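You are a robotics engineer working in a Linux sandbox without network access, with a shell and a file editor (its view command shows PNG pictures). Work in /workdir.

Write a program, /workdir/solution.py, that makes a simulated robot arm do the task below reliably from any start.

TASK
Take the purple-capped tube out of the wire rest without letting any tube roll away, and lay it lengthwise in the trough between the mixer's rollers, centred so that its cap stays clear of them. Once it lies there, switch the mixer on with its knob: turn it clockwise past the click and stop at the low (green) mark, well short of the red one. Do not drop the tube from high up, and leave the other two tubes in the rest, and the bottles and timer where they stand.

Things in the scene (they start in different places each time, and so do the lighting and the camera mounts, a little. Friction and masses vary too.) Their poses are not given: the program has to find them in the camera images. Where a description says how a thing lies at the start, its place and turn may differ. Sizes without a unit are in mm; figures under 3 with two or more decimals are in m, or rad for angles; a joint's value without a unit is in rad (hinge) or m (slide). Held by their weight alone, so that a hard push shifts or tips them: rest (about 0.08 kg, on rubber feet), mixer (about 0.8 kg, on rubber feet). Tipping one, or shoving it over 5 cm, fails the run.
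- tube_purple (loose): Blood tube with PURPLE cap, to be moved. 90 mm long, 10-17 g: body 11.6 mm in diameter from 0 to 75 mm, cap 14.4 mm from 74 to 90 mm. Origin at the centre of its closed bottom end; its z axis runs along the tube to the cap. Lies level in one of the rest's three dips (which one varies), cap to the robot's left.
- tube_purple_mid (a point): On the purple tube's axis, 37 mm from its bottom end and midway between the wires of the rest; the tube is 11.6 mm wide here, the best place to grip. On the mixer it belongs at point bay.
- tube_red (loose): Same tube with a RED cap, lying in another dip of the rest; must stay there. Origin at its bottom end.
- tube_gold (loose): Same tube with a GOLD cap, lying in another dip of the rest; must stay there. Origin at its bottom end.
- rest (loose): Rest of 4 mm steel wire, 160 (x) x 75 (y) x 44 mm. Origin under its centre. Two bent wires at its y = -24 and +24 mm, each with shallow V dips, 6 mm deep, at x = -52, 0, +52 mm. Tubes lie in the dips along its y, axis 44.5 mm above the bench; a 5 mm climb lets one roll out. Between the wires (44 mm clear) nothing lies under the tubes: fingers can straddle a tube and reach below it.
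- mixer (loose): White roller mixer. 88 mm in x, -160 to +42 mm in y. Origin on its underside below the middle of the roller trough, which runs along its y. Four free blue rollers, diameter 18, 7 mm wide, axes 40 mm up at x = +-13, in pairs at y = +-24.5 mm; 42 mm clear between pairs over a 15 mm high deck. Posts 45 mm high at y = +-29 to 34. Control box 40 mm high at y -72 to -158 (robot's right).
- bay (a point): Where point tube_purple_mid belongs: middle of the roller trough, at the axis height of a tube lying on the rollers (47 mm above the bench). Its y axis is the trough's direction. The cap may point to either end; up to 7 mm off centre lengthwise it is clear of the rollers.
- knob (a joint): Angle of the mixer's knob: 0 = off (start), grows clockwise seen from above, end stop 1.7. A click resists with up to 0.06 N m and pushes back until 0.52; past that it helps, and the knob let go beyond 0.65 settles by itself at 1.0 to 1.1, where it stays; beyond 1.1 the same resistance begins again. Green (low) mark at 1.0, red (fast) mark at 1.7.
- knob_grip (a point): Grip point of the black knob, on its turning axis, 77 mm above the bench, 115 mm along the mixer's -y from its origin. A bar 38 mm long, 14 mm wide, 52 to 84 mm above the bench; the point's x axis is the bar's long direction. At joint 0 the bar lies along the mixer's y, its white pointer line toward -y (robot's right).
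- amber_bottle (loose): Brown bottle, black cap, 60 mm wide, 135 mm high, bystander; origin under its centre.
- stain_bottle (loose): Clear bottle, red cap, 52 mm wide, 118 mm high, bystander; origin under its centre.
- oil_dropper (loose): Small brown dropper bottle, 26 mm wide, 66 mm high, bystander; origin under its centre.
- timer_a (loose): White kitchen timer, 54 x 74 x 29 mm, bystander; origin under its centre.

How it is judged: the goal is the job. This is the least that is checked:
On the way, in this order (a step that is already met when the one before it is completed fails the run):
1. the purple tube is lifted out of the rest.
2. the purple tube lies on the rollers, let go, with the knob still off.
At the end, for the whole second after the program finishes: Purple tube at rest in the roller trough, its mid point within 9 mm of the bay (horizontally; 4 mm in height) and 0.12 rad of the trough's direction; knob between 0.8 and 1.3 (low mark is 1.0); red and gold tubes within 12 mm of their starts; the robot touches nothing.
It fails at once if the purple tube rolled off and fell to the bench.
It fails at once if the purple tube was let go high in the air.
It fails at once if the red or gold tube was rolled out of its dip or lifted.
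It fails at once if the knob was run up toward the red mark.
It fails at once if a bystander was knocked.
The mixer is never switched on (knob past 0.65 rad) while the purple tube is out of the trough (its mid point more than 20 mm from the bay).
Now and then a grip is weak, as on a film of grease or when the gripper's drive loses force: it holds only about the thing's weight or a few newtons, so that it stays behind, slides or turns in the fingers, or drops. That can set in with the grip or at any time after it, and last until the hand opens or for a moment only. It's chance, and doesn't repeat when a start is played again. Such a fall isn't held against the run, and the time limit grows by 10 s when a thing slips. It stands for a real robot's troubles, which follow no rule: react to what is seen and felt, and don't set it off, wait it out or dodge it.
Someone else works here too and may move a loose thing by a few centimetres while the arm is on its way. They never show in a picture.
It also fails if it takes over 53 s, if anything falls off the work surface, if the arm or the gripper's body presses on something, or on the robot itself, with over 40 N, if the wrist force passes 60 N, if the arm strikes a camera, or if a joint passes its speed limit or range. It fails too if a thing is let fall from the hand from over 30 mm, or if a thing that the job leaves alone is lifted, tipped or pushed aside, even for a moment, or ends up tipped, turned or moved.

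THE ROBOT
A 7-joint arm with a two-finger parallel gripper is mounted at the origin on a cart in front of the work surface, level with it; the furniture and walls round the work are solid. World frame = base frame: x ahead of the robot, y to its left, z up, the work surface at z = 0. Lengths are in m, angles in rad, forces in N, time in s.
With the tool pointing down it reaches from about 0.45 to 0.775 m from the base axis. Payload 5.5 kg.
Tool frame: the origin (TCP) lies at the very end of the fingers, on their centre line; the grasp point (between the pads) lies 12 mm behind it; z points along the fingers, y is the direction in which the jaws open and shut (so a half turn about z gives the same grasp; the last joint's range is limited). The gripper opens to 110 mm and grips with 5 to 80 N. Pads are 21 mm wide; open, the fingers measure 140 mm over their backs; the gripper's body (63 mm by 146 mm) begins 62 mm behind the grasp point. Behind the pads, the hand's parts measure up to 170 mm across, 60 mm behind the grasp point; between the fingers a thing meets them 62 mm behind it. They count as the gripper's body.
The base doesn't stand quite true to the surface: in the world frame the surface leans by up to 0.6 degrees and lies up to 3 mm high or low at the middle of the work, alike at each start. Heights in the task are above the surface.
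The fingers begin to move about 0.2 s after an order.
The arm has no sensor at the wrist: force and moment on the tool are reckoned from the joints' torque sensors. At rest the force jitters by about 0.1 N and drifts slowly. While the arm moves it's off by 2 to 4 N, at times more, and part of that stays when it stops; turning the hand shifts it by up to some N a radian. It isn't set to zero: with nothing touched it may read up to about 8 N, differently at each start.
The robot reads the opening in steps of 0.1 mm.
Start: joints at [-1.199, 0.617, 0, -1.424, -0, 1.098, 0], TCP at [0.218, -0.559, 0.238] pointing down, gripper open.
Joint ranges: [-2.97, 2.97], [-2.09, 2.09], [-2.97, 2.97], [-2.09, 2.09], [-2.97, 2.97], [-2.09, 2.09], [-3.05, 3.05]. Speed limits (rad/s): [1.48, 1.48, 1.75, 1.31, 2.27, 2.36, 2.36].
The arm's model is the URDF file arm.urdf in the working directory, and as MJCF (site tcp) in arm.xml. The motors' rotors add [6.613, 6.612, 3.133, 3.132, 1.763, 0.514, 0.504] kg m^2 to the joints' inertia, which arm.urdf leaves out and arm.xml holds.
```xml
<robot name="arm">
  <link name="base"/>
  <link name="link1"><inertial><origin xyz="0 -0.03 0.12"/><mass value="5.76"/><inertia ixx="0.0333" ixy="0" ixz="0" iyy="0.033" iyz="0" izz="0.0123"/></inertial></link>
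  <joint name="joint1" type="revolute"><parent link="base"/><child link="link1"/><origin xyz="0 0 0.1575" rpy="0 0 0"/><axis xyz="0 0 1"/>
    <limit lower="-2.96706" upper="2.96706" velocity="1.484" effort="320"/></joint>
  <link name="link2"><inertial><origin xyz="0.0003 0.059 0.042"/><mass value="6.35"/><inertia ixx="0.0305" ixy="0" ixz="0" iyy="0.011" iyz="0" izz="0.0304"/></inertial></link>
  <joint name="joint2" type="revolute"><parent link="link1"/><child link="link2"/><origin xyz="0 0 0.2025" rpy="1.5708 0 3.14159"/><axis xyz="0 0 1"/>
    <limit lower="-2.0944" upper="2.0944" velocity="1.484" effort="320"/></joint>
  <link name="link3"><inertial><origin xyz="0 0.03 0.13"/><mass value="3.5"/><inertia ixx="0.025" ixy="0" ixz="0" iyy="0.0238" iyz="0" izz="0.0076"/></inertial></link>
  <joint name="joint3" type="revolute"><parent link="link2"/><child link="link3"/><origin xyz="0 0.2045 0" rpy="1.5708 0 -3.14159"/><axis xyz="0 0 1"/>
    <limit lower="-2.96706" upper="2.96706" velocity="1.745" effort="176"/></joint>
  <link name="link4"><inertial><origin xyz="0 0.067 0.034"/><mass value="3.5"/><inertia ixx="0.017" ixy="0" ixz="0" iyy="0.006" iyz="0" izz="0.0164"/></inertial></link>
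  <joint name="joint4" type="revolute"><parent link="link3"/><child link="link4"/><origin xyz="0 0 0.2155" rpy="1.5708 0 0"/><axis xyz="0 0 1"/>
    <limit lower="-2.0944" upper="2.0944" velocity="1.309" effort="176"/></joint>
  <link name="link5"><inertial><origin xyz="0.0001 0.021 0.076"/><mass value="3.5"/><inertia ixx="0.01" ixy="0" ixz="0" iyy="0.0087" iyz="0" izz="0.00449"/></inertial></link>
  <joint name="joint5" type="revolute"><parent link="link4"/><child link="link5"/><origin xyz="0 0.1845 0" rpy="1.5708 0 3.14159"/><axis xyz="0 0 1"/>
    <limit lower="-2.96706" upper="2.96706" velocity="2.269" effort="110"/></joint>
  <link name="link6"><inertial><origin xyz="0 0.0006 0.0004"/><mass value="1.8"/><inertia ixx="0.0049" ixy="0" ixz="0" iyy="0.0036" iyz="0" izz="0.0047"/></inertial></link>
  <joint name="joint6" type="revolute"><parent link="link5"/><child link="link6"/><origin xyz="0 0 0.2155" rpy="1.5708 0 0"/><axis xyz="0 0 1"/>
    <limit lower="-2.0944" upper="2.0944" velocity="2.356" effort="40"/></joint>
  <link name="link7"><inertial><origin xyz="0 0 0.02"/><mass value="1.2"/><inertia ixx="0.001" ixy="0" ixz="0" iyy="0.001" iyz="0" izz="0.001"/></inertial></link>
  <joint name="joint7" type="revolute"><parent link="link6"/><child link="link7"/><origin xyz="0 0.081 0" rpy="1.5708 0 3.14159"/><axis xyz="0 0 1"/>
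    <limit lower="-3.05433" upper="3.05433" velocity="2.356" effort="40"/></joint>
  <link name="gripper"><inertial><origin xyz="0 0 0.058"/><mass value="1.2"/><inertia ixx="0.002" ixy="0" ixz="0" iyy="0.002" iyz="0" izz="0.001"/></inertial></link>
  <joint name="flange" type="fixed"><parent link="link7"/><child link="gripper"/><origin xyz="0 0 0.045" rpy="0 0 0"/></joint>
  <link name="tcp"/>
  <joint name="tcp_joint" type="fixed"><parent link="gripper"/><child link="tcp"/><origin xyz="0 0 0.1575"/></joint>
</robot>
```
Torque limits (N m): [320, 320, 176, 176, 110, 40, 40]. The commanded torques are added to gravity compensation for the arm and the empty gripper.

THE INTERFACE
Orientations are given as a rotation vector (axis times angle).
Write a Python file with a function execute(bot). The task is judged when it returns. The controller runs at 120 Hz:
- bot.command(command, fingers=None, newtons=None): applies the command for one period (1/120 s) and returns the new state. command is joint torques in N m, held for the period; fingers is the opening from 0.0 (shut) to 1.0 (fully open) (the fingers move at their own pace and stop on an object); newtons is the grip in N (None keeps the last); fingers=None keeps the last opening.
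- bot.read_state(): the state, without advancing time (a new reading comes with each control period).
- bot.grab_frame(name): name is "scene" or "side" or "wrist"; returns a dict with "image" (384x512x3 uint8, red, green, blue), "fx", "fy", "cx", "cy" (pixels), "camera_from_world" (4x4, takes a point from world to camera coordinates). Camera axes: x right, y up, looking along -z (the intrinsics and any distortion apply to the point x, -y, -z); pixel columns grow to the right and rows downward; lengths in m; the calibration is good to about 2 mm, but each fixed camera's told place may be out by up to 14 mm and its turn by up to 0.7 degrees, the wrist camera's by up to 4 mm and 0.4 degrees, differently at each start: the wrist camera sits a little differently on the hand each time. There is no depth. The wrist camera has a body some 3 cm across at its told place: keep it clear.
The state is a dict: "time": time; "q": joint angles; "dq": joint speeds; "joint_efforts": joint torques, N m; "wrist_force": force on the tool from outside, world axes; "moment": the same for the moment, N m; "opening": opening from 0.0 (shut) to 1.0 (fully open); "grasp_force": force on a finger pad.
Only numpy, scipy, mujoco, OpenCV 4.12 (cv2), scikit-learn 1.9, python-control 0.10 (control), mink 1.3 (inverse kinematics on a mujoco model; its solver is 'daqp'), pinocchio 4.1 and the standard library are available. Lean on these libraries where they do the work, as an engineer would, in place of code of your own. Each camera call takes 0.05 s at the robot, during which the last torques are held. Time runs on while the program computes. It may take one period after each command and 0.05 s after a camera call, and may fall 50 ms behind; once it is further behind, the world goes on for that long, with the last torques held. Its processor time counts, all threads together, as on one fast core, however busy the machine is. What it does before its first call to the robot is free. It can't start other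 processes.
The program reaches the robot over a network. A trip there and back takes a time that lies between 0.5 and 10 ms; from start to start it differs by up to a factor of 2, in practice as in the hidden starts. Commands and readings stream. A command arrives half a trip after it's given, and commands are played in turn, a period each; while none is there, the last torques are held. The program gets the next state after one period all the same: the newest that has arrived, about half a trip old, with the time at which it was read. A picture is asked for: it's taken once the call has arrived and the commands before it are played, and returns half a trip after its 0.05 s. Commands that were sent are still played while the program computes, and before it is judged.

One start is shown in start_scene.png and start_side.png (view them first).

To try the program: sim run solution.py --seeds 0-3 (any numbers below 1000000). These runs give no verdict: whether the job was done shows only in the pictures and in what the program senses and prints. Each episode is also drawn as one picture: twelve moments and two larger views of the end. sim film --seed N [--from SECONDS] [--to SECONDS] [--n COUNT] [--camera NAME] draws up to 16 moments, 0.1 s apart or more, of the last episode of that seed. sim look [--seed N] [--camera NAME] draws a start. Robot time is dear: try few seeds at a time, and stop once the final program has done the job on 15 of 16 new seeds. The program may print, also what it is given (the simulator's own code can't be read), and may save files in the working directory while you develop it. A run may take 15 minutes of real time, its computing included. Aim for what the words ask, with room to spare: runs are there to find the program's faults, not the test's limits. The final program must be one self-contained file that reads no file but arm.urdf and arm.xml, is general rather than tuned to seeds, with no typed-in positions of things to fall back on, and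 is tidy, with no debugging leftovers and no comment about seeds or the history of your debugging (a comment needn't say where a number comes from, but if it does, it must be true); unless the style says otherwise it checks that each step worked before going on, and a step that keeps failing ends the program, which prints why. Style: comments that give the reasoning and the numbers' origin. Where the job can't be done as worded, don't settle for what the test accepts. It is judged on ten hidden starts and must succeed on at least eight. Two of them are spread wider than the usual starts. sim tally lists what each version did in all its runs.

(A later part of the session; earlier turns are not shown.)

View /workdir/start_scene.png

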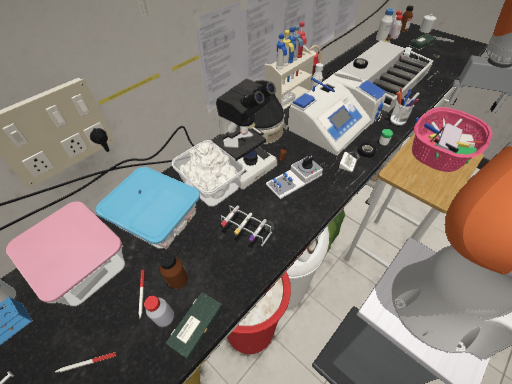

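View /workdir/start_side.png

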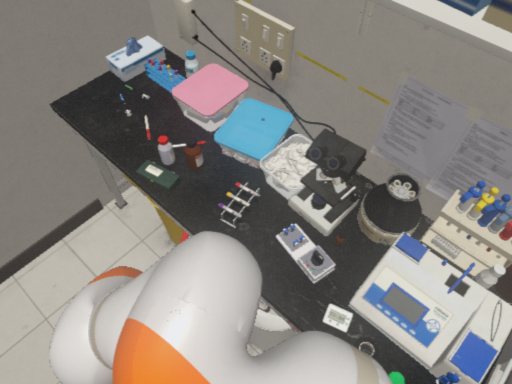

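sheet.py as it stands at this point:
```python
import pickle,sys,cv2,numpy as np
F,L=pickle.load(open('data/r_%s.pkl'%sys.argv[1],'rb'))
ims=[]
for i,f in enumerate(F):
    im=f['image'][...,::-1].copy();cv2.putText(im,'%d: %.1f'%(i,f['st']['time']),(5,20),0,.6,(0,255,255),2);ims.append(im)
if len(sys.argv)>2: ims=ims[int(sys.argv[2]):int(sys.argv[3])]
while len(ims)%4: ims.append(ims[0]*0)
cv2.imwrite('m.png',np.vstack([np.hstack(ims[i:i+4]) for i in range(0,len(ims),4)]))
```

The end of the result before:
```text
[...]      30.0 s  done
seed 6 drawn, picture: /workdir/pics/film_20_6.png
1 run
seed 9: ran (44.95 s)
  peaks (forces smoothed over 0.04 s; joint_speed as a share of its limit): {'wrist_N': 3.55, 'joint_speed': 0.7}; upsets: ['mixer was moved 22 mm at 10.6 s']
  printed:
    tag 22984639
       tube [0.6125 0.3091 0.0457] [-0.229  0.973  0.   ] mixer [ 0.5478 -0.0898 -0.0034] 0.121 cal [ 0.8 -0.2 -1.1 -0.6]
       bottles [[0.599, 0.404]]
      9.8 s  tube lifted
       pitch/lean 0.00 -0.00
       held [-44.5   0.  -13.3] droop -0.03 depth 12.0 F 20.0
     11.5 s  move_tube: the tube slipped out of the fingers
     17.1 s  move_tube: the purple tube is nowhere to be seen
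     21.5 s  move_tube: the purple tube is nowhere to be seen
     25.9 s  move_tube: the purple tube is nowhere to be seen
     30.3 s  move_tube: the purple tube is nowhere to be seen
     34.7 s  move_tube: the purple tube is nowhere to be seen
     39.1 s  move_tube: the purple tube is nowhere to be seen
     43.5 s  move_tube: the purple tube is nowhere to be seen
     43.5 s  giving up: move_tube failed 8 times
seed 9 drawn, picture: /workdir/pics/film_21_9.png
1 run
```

```bash
cd /workdir; python sheet.py 22875952 6 18; cp m.png m1.png; python sheet.py 22935628 8 20; cp m.png m2.png; python sheet.py 22984639 7 15; python - <<'E'
import pickle,numpy as np
np.set_printoptions(precision=2,suppress=True,linewidth=160)
F,L=pickle.load(open('data/r_22935628.pkl','rb'))
for r in L[(L[:,0]>17.2)&(L[:,0]<18.6)][::3]: print(r[[0,8,9,10,14,15]])
E
```

View /workdir/m1.png

View /workdir/m2.png

View /workdir/m.png

```text
[17.21 -4.89 -3.92 -0.18 24.01  0.  ]
[17.23 -6.08 -3.73  0.26 24.01  0.  ]
[17.26 -5.25 -3.38  0.48 24.01  0.  ]
[17.28 -6.13 -3.52  0.18 24.01  0.  ]
[17.31 -5.47 -3.19 -0.17 24.01  0.  ]
[17.33 -4.51 -3.01 -0.42 24.01  0.  ]
[17.36 -4.46 -3.4   0.59 24.01  0.  ]
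[17.38 -4.53 -3.73  1.66 24.01  0.  ]
[17.41 -4.33 -3.55  0.83 24.01  0.  ]
[17.43 -5.03 -3.12  0.72 24.01  0.  ]
[17.46 -4.94 -3.51  0.65 24.01  0.  ]
[17.48 -4.78 -3.93  0.26 24.01  0.  ]
[17.51 -4.84 -3.99  0.93 24.01  0.  ]
[17.53 -4.99 -4.12 -0.   24.01  0.  ]
[17.56 -6.07 -3.76  0.13 24.01  0.  ]
[17.58 -5.69 -4.01 -1.3  24.01  0.  ]
[17.61 -5.72 -3.13 -1.17 24.01  0.  ]
[17.63 -5.93 -3.17 -0.15 24.01  0.  ]
[17.66 -4.98 -3.74 -0.23 24.01  0.  ]
[17.68 -4.43 -4.79 -0.51 24.01  0.  ]
[17.71 -4.78 -3.57 -0.33 24.01  0.  ]
[17.73 -6.06 -5.07  5.72 24.01  3.07]
[ 17.76 -13.81 -11.45  65.26  24.01  34.62]
[17.78 -3.92 -5.11  2.18 24.01  0.59]
[17.81 -4.41 -4.59  0.05 24.01  0.  ]
[17.83 -4.03 -4.68 -0.73 24.01  0.  ]
[17.86 -4.17 -4.03  0.09 24.01  0.  ]
[17.88 -4.42 -4.02  0.38 24.01  0.  ]
[17.91 -4.27 -3.66  0.   24.01  0.  ]
[17.93 -4.78 -3.8  -0.38 24.01  0.  ]
[17.96 -4.76 -3.81 -0.66 24.01  0.  ]
[17.98 -4.7  -3.79 -0.28 24.01  0.  ]
[18.01 -5.08 -3.91 -0.5  24.01  0.  ]
[18.03 -5.16 -3.77 -0.42 24.01  0.  ]
[18.06 -5.04 -3.75 -0.27 24.01  0.  ]
[18.08 -5.05 -3.95 -0.46 24.01  0.  ]
[18.11 -4.88 -4.06 -0.55 24.01  0.  ]
[18.13 -5.13 -3.75 -0.28 22.47  0.  ]
[18.16 -5.33 -3.96 -0.51 17.21  0.  ]
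[18.18 -4.95 -3.84 -0.15 11.04 20.36]
[18.21 -4.7  -3.69  0.12 11.04 20.  ]
[18.23 -4.77 -3.43  0.2  11.04 20.  ]
[18.26 -5.01 -3.33  0.2  11.04 20.  ]
[18.28 -5.08 -3.44  0.18 11.04 20.  ]
[18.31 -5.22 -3.73  0.32 11.04 20.  ]
[18.33 -5.13 -4.03 -0.08 11.04 20.  ]
[18.36 -5.44 -3.74 -1.94 11.04 20.  ]
[18.38 -4.49 -2.64 -2.81 11.04 20.  ]
[18.41 -4.36 -2.45 -2.77 11.04 20.  ]
[18.43 -5.38 -4.63 -5.09 11.04 20.  ]
[18.46 -5.51 -4.21 -3.68 11.04 20.  ]
[18.48 -4.29 -4.7  -3.33 11.04 20.  ]
[18.51 -4.61 -3.25 -2.98 11.04 20.  ]
[18.53 -5.36 -3.85 -2.6  11.04 20.  ]
[18.56 -5.32 -4.27 -3.01 11.04 20.  ]
[18.58 -5.55 -3.5  -1.43 11.04 20.  ]
```

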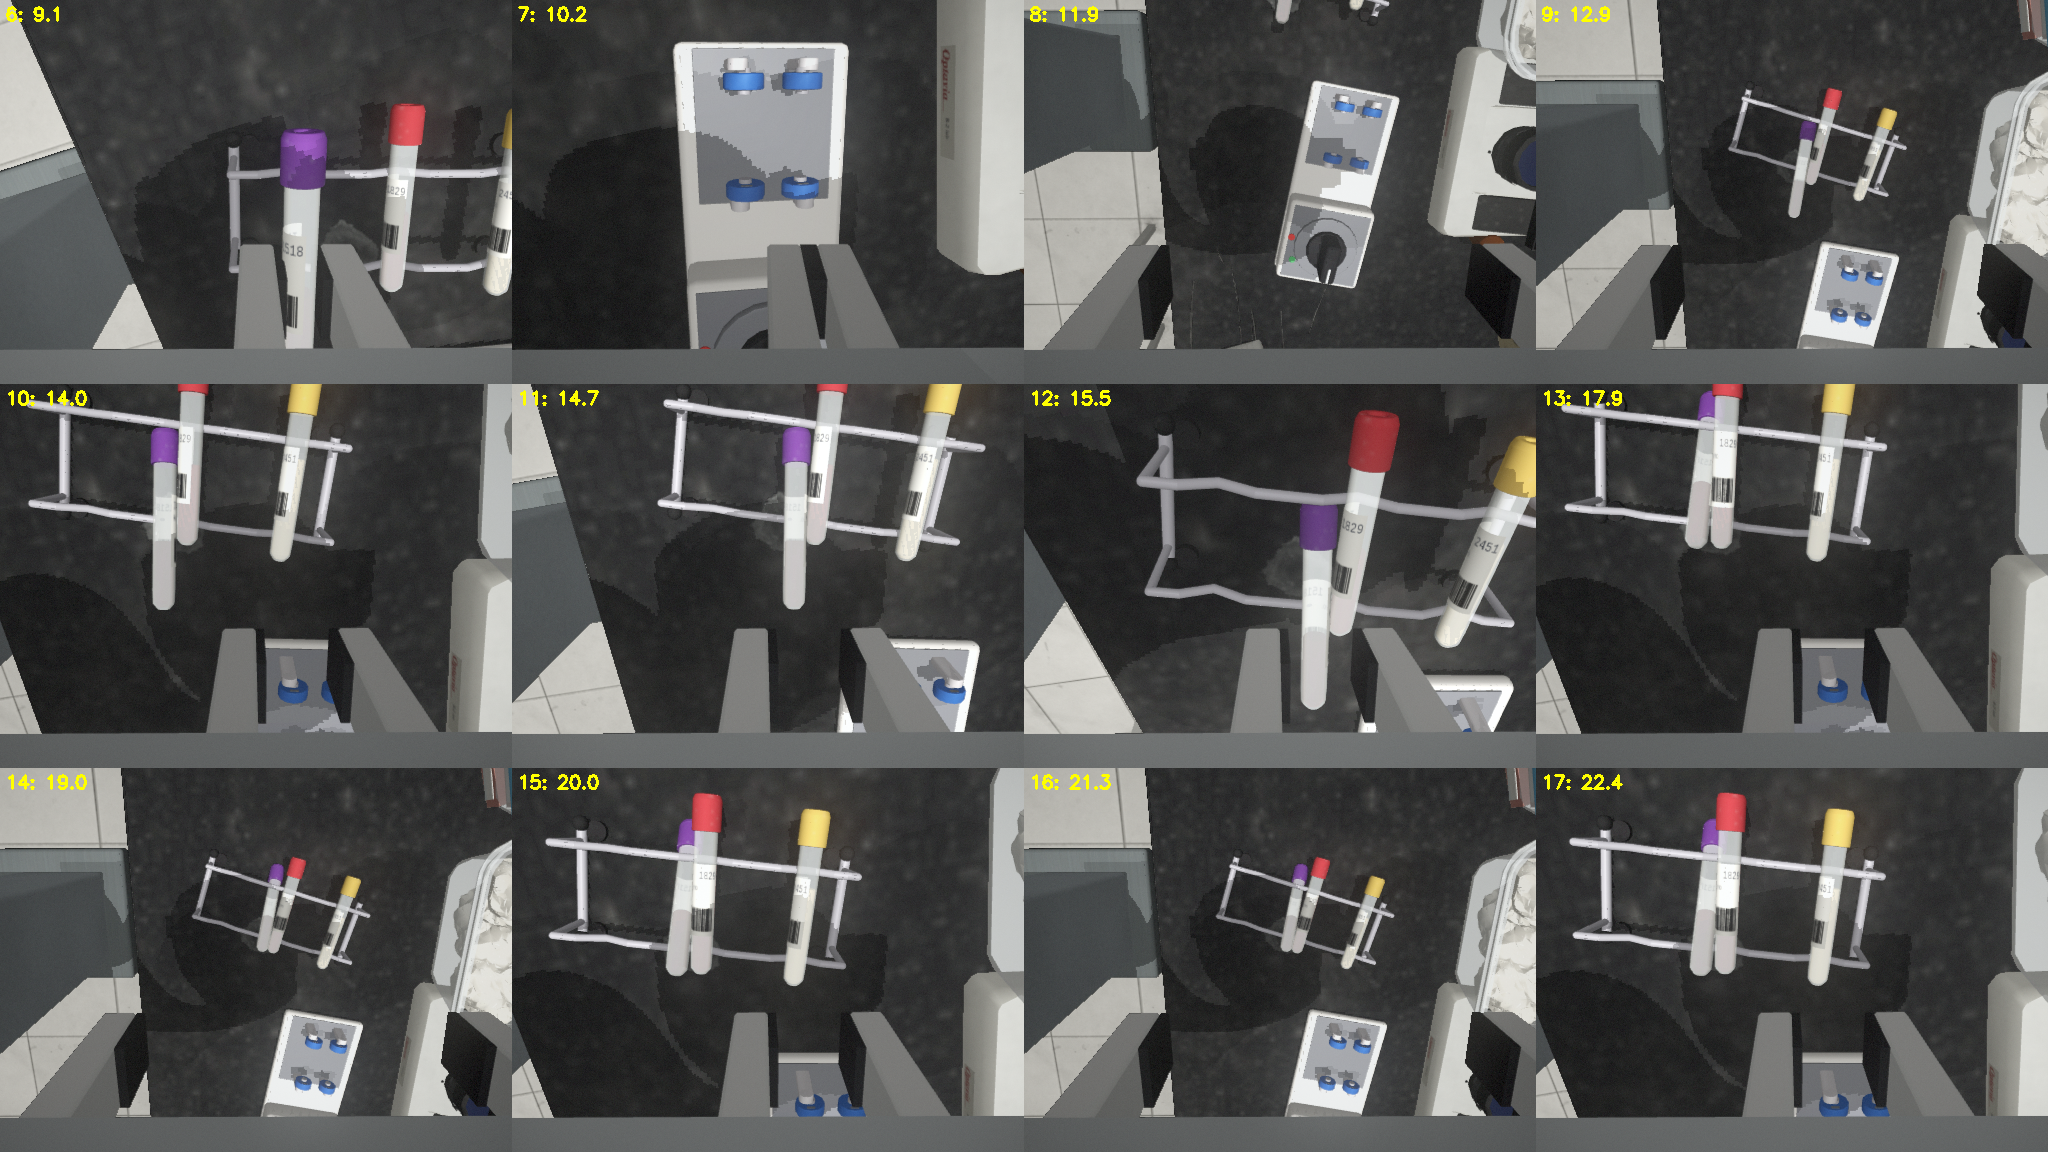

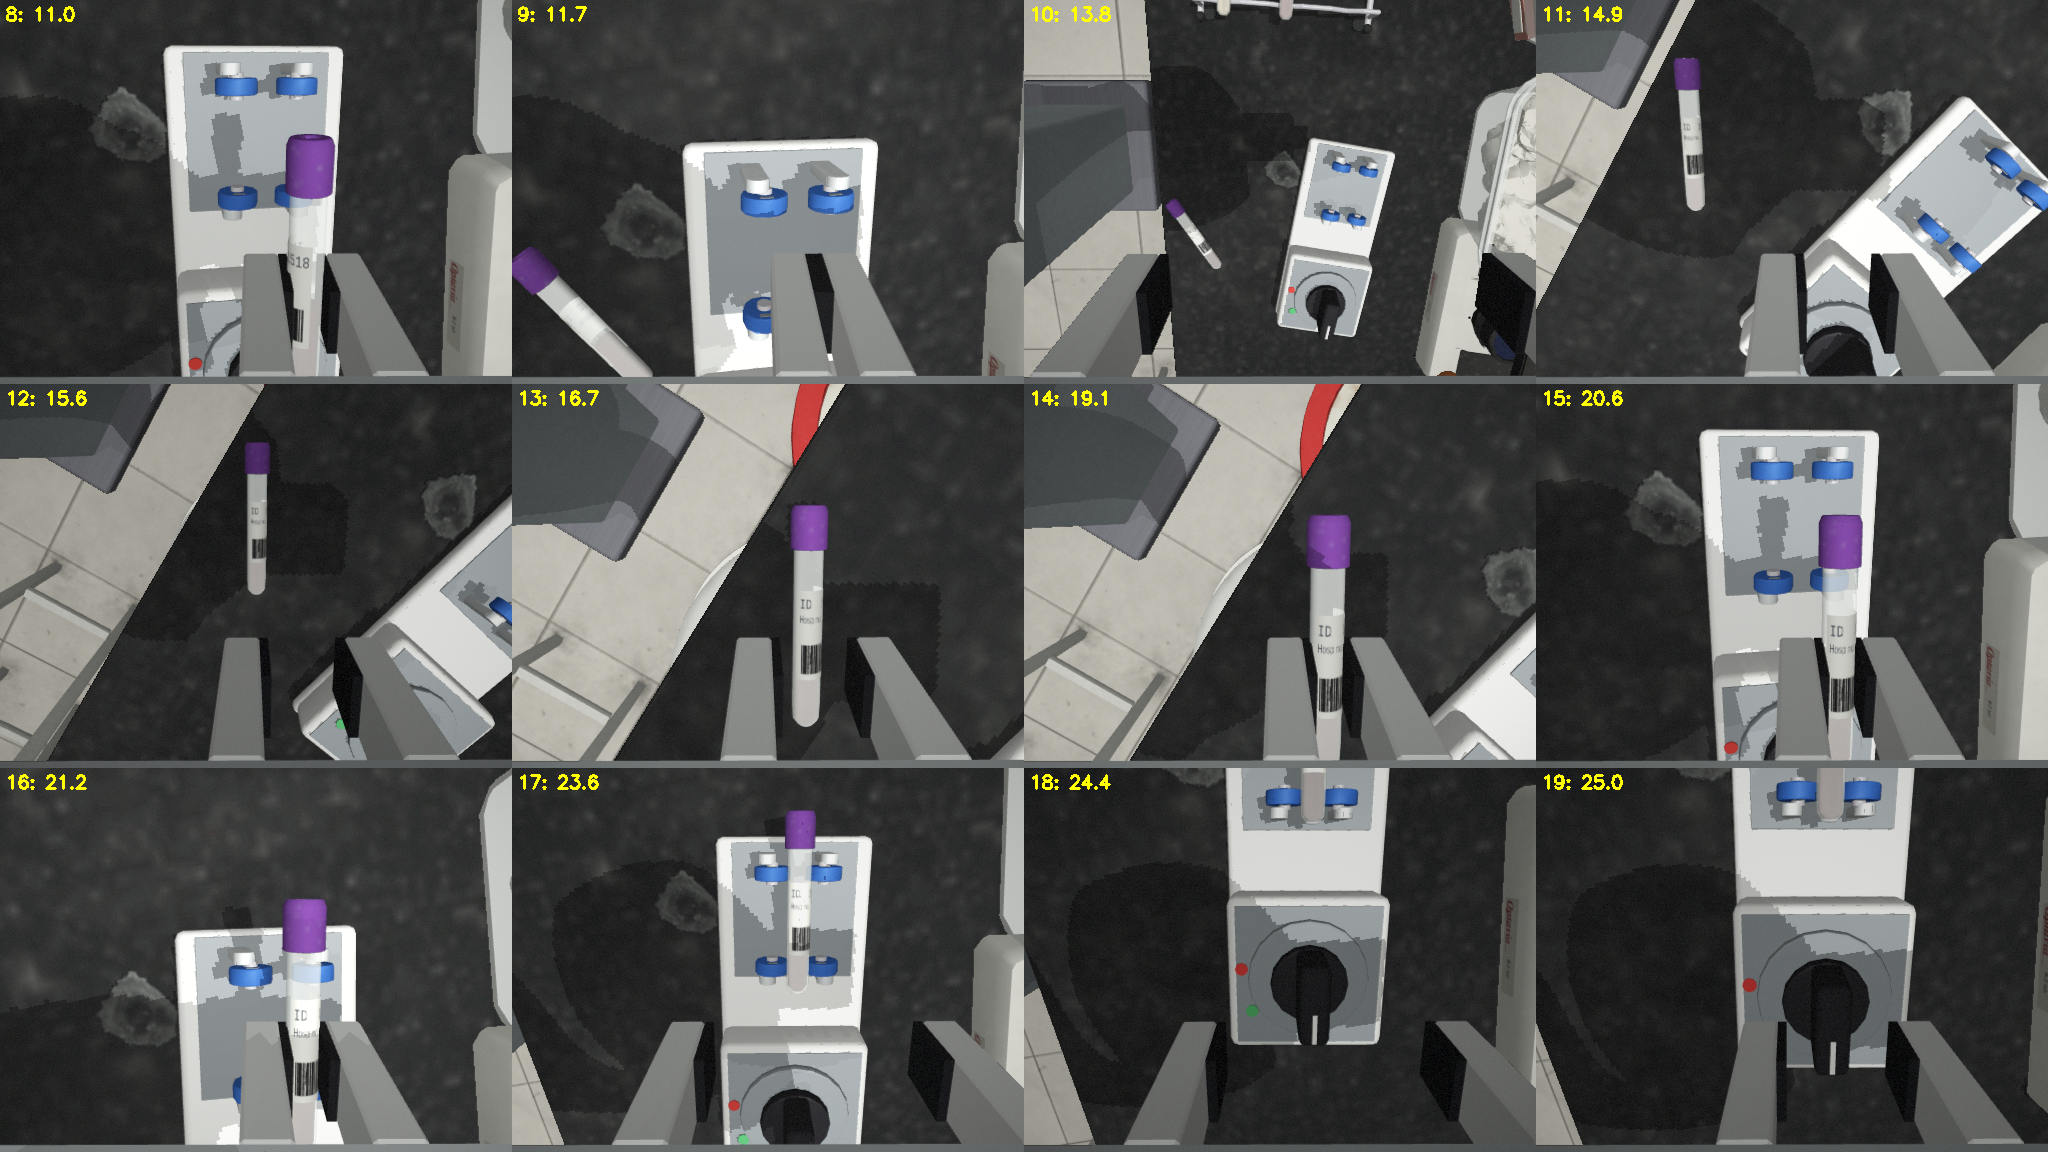

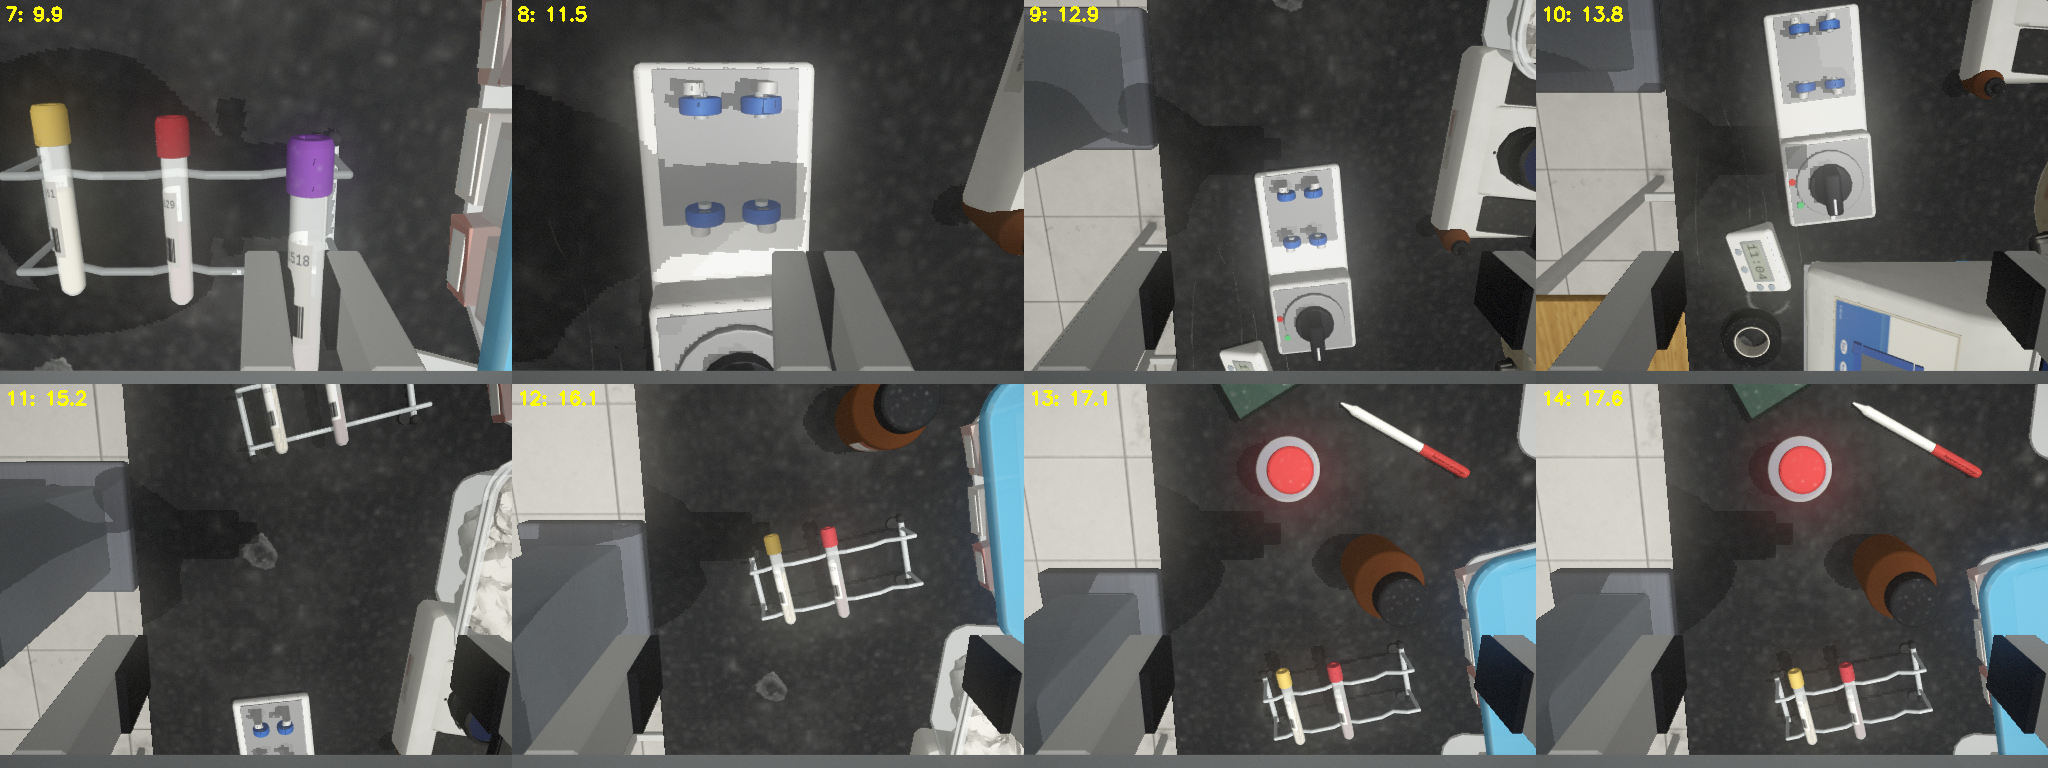

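```bash
cd /workdir; sim film --seed 9 --from 10.4 --to 13.4 --n 12 --camera scene
```

```text
picture: /workdir/pics/part_0_9.png
```

View /workdir/pics/part_0_9.png

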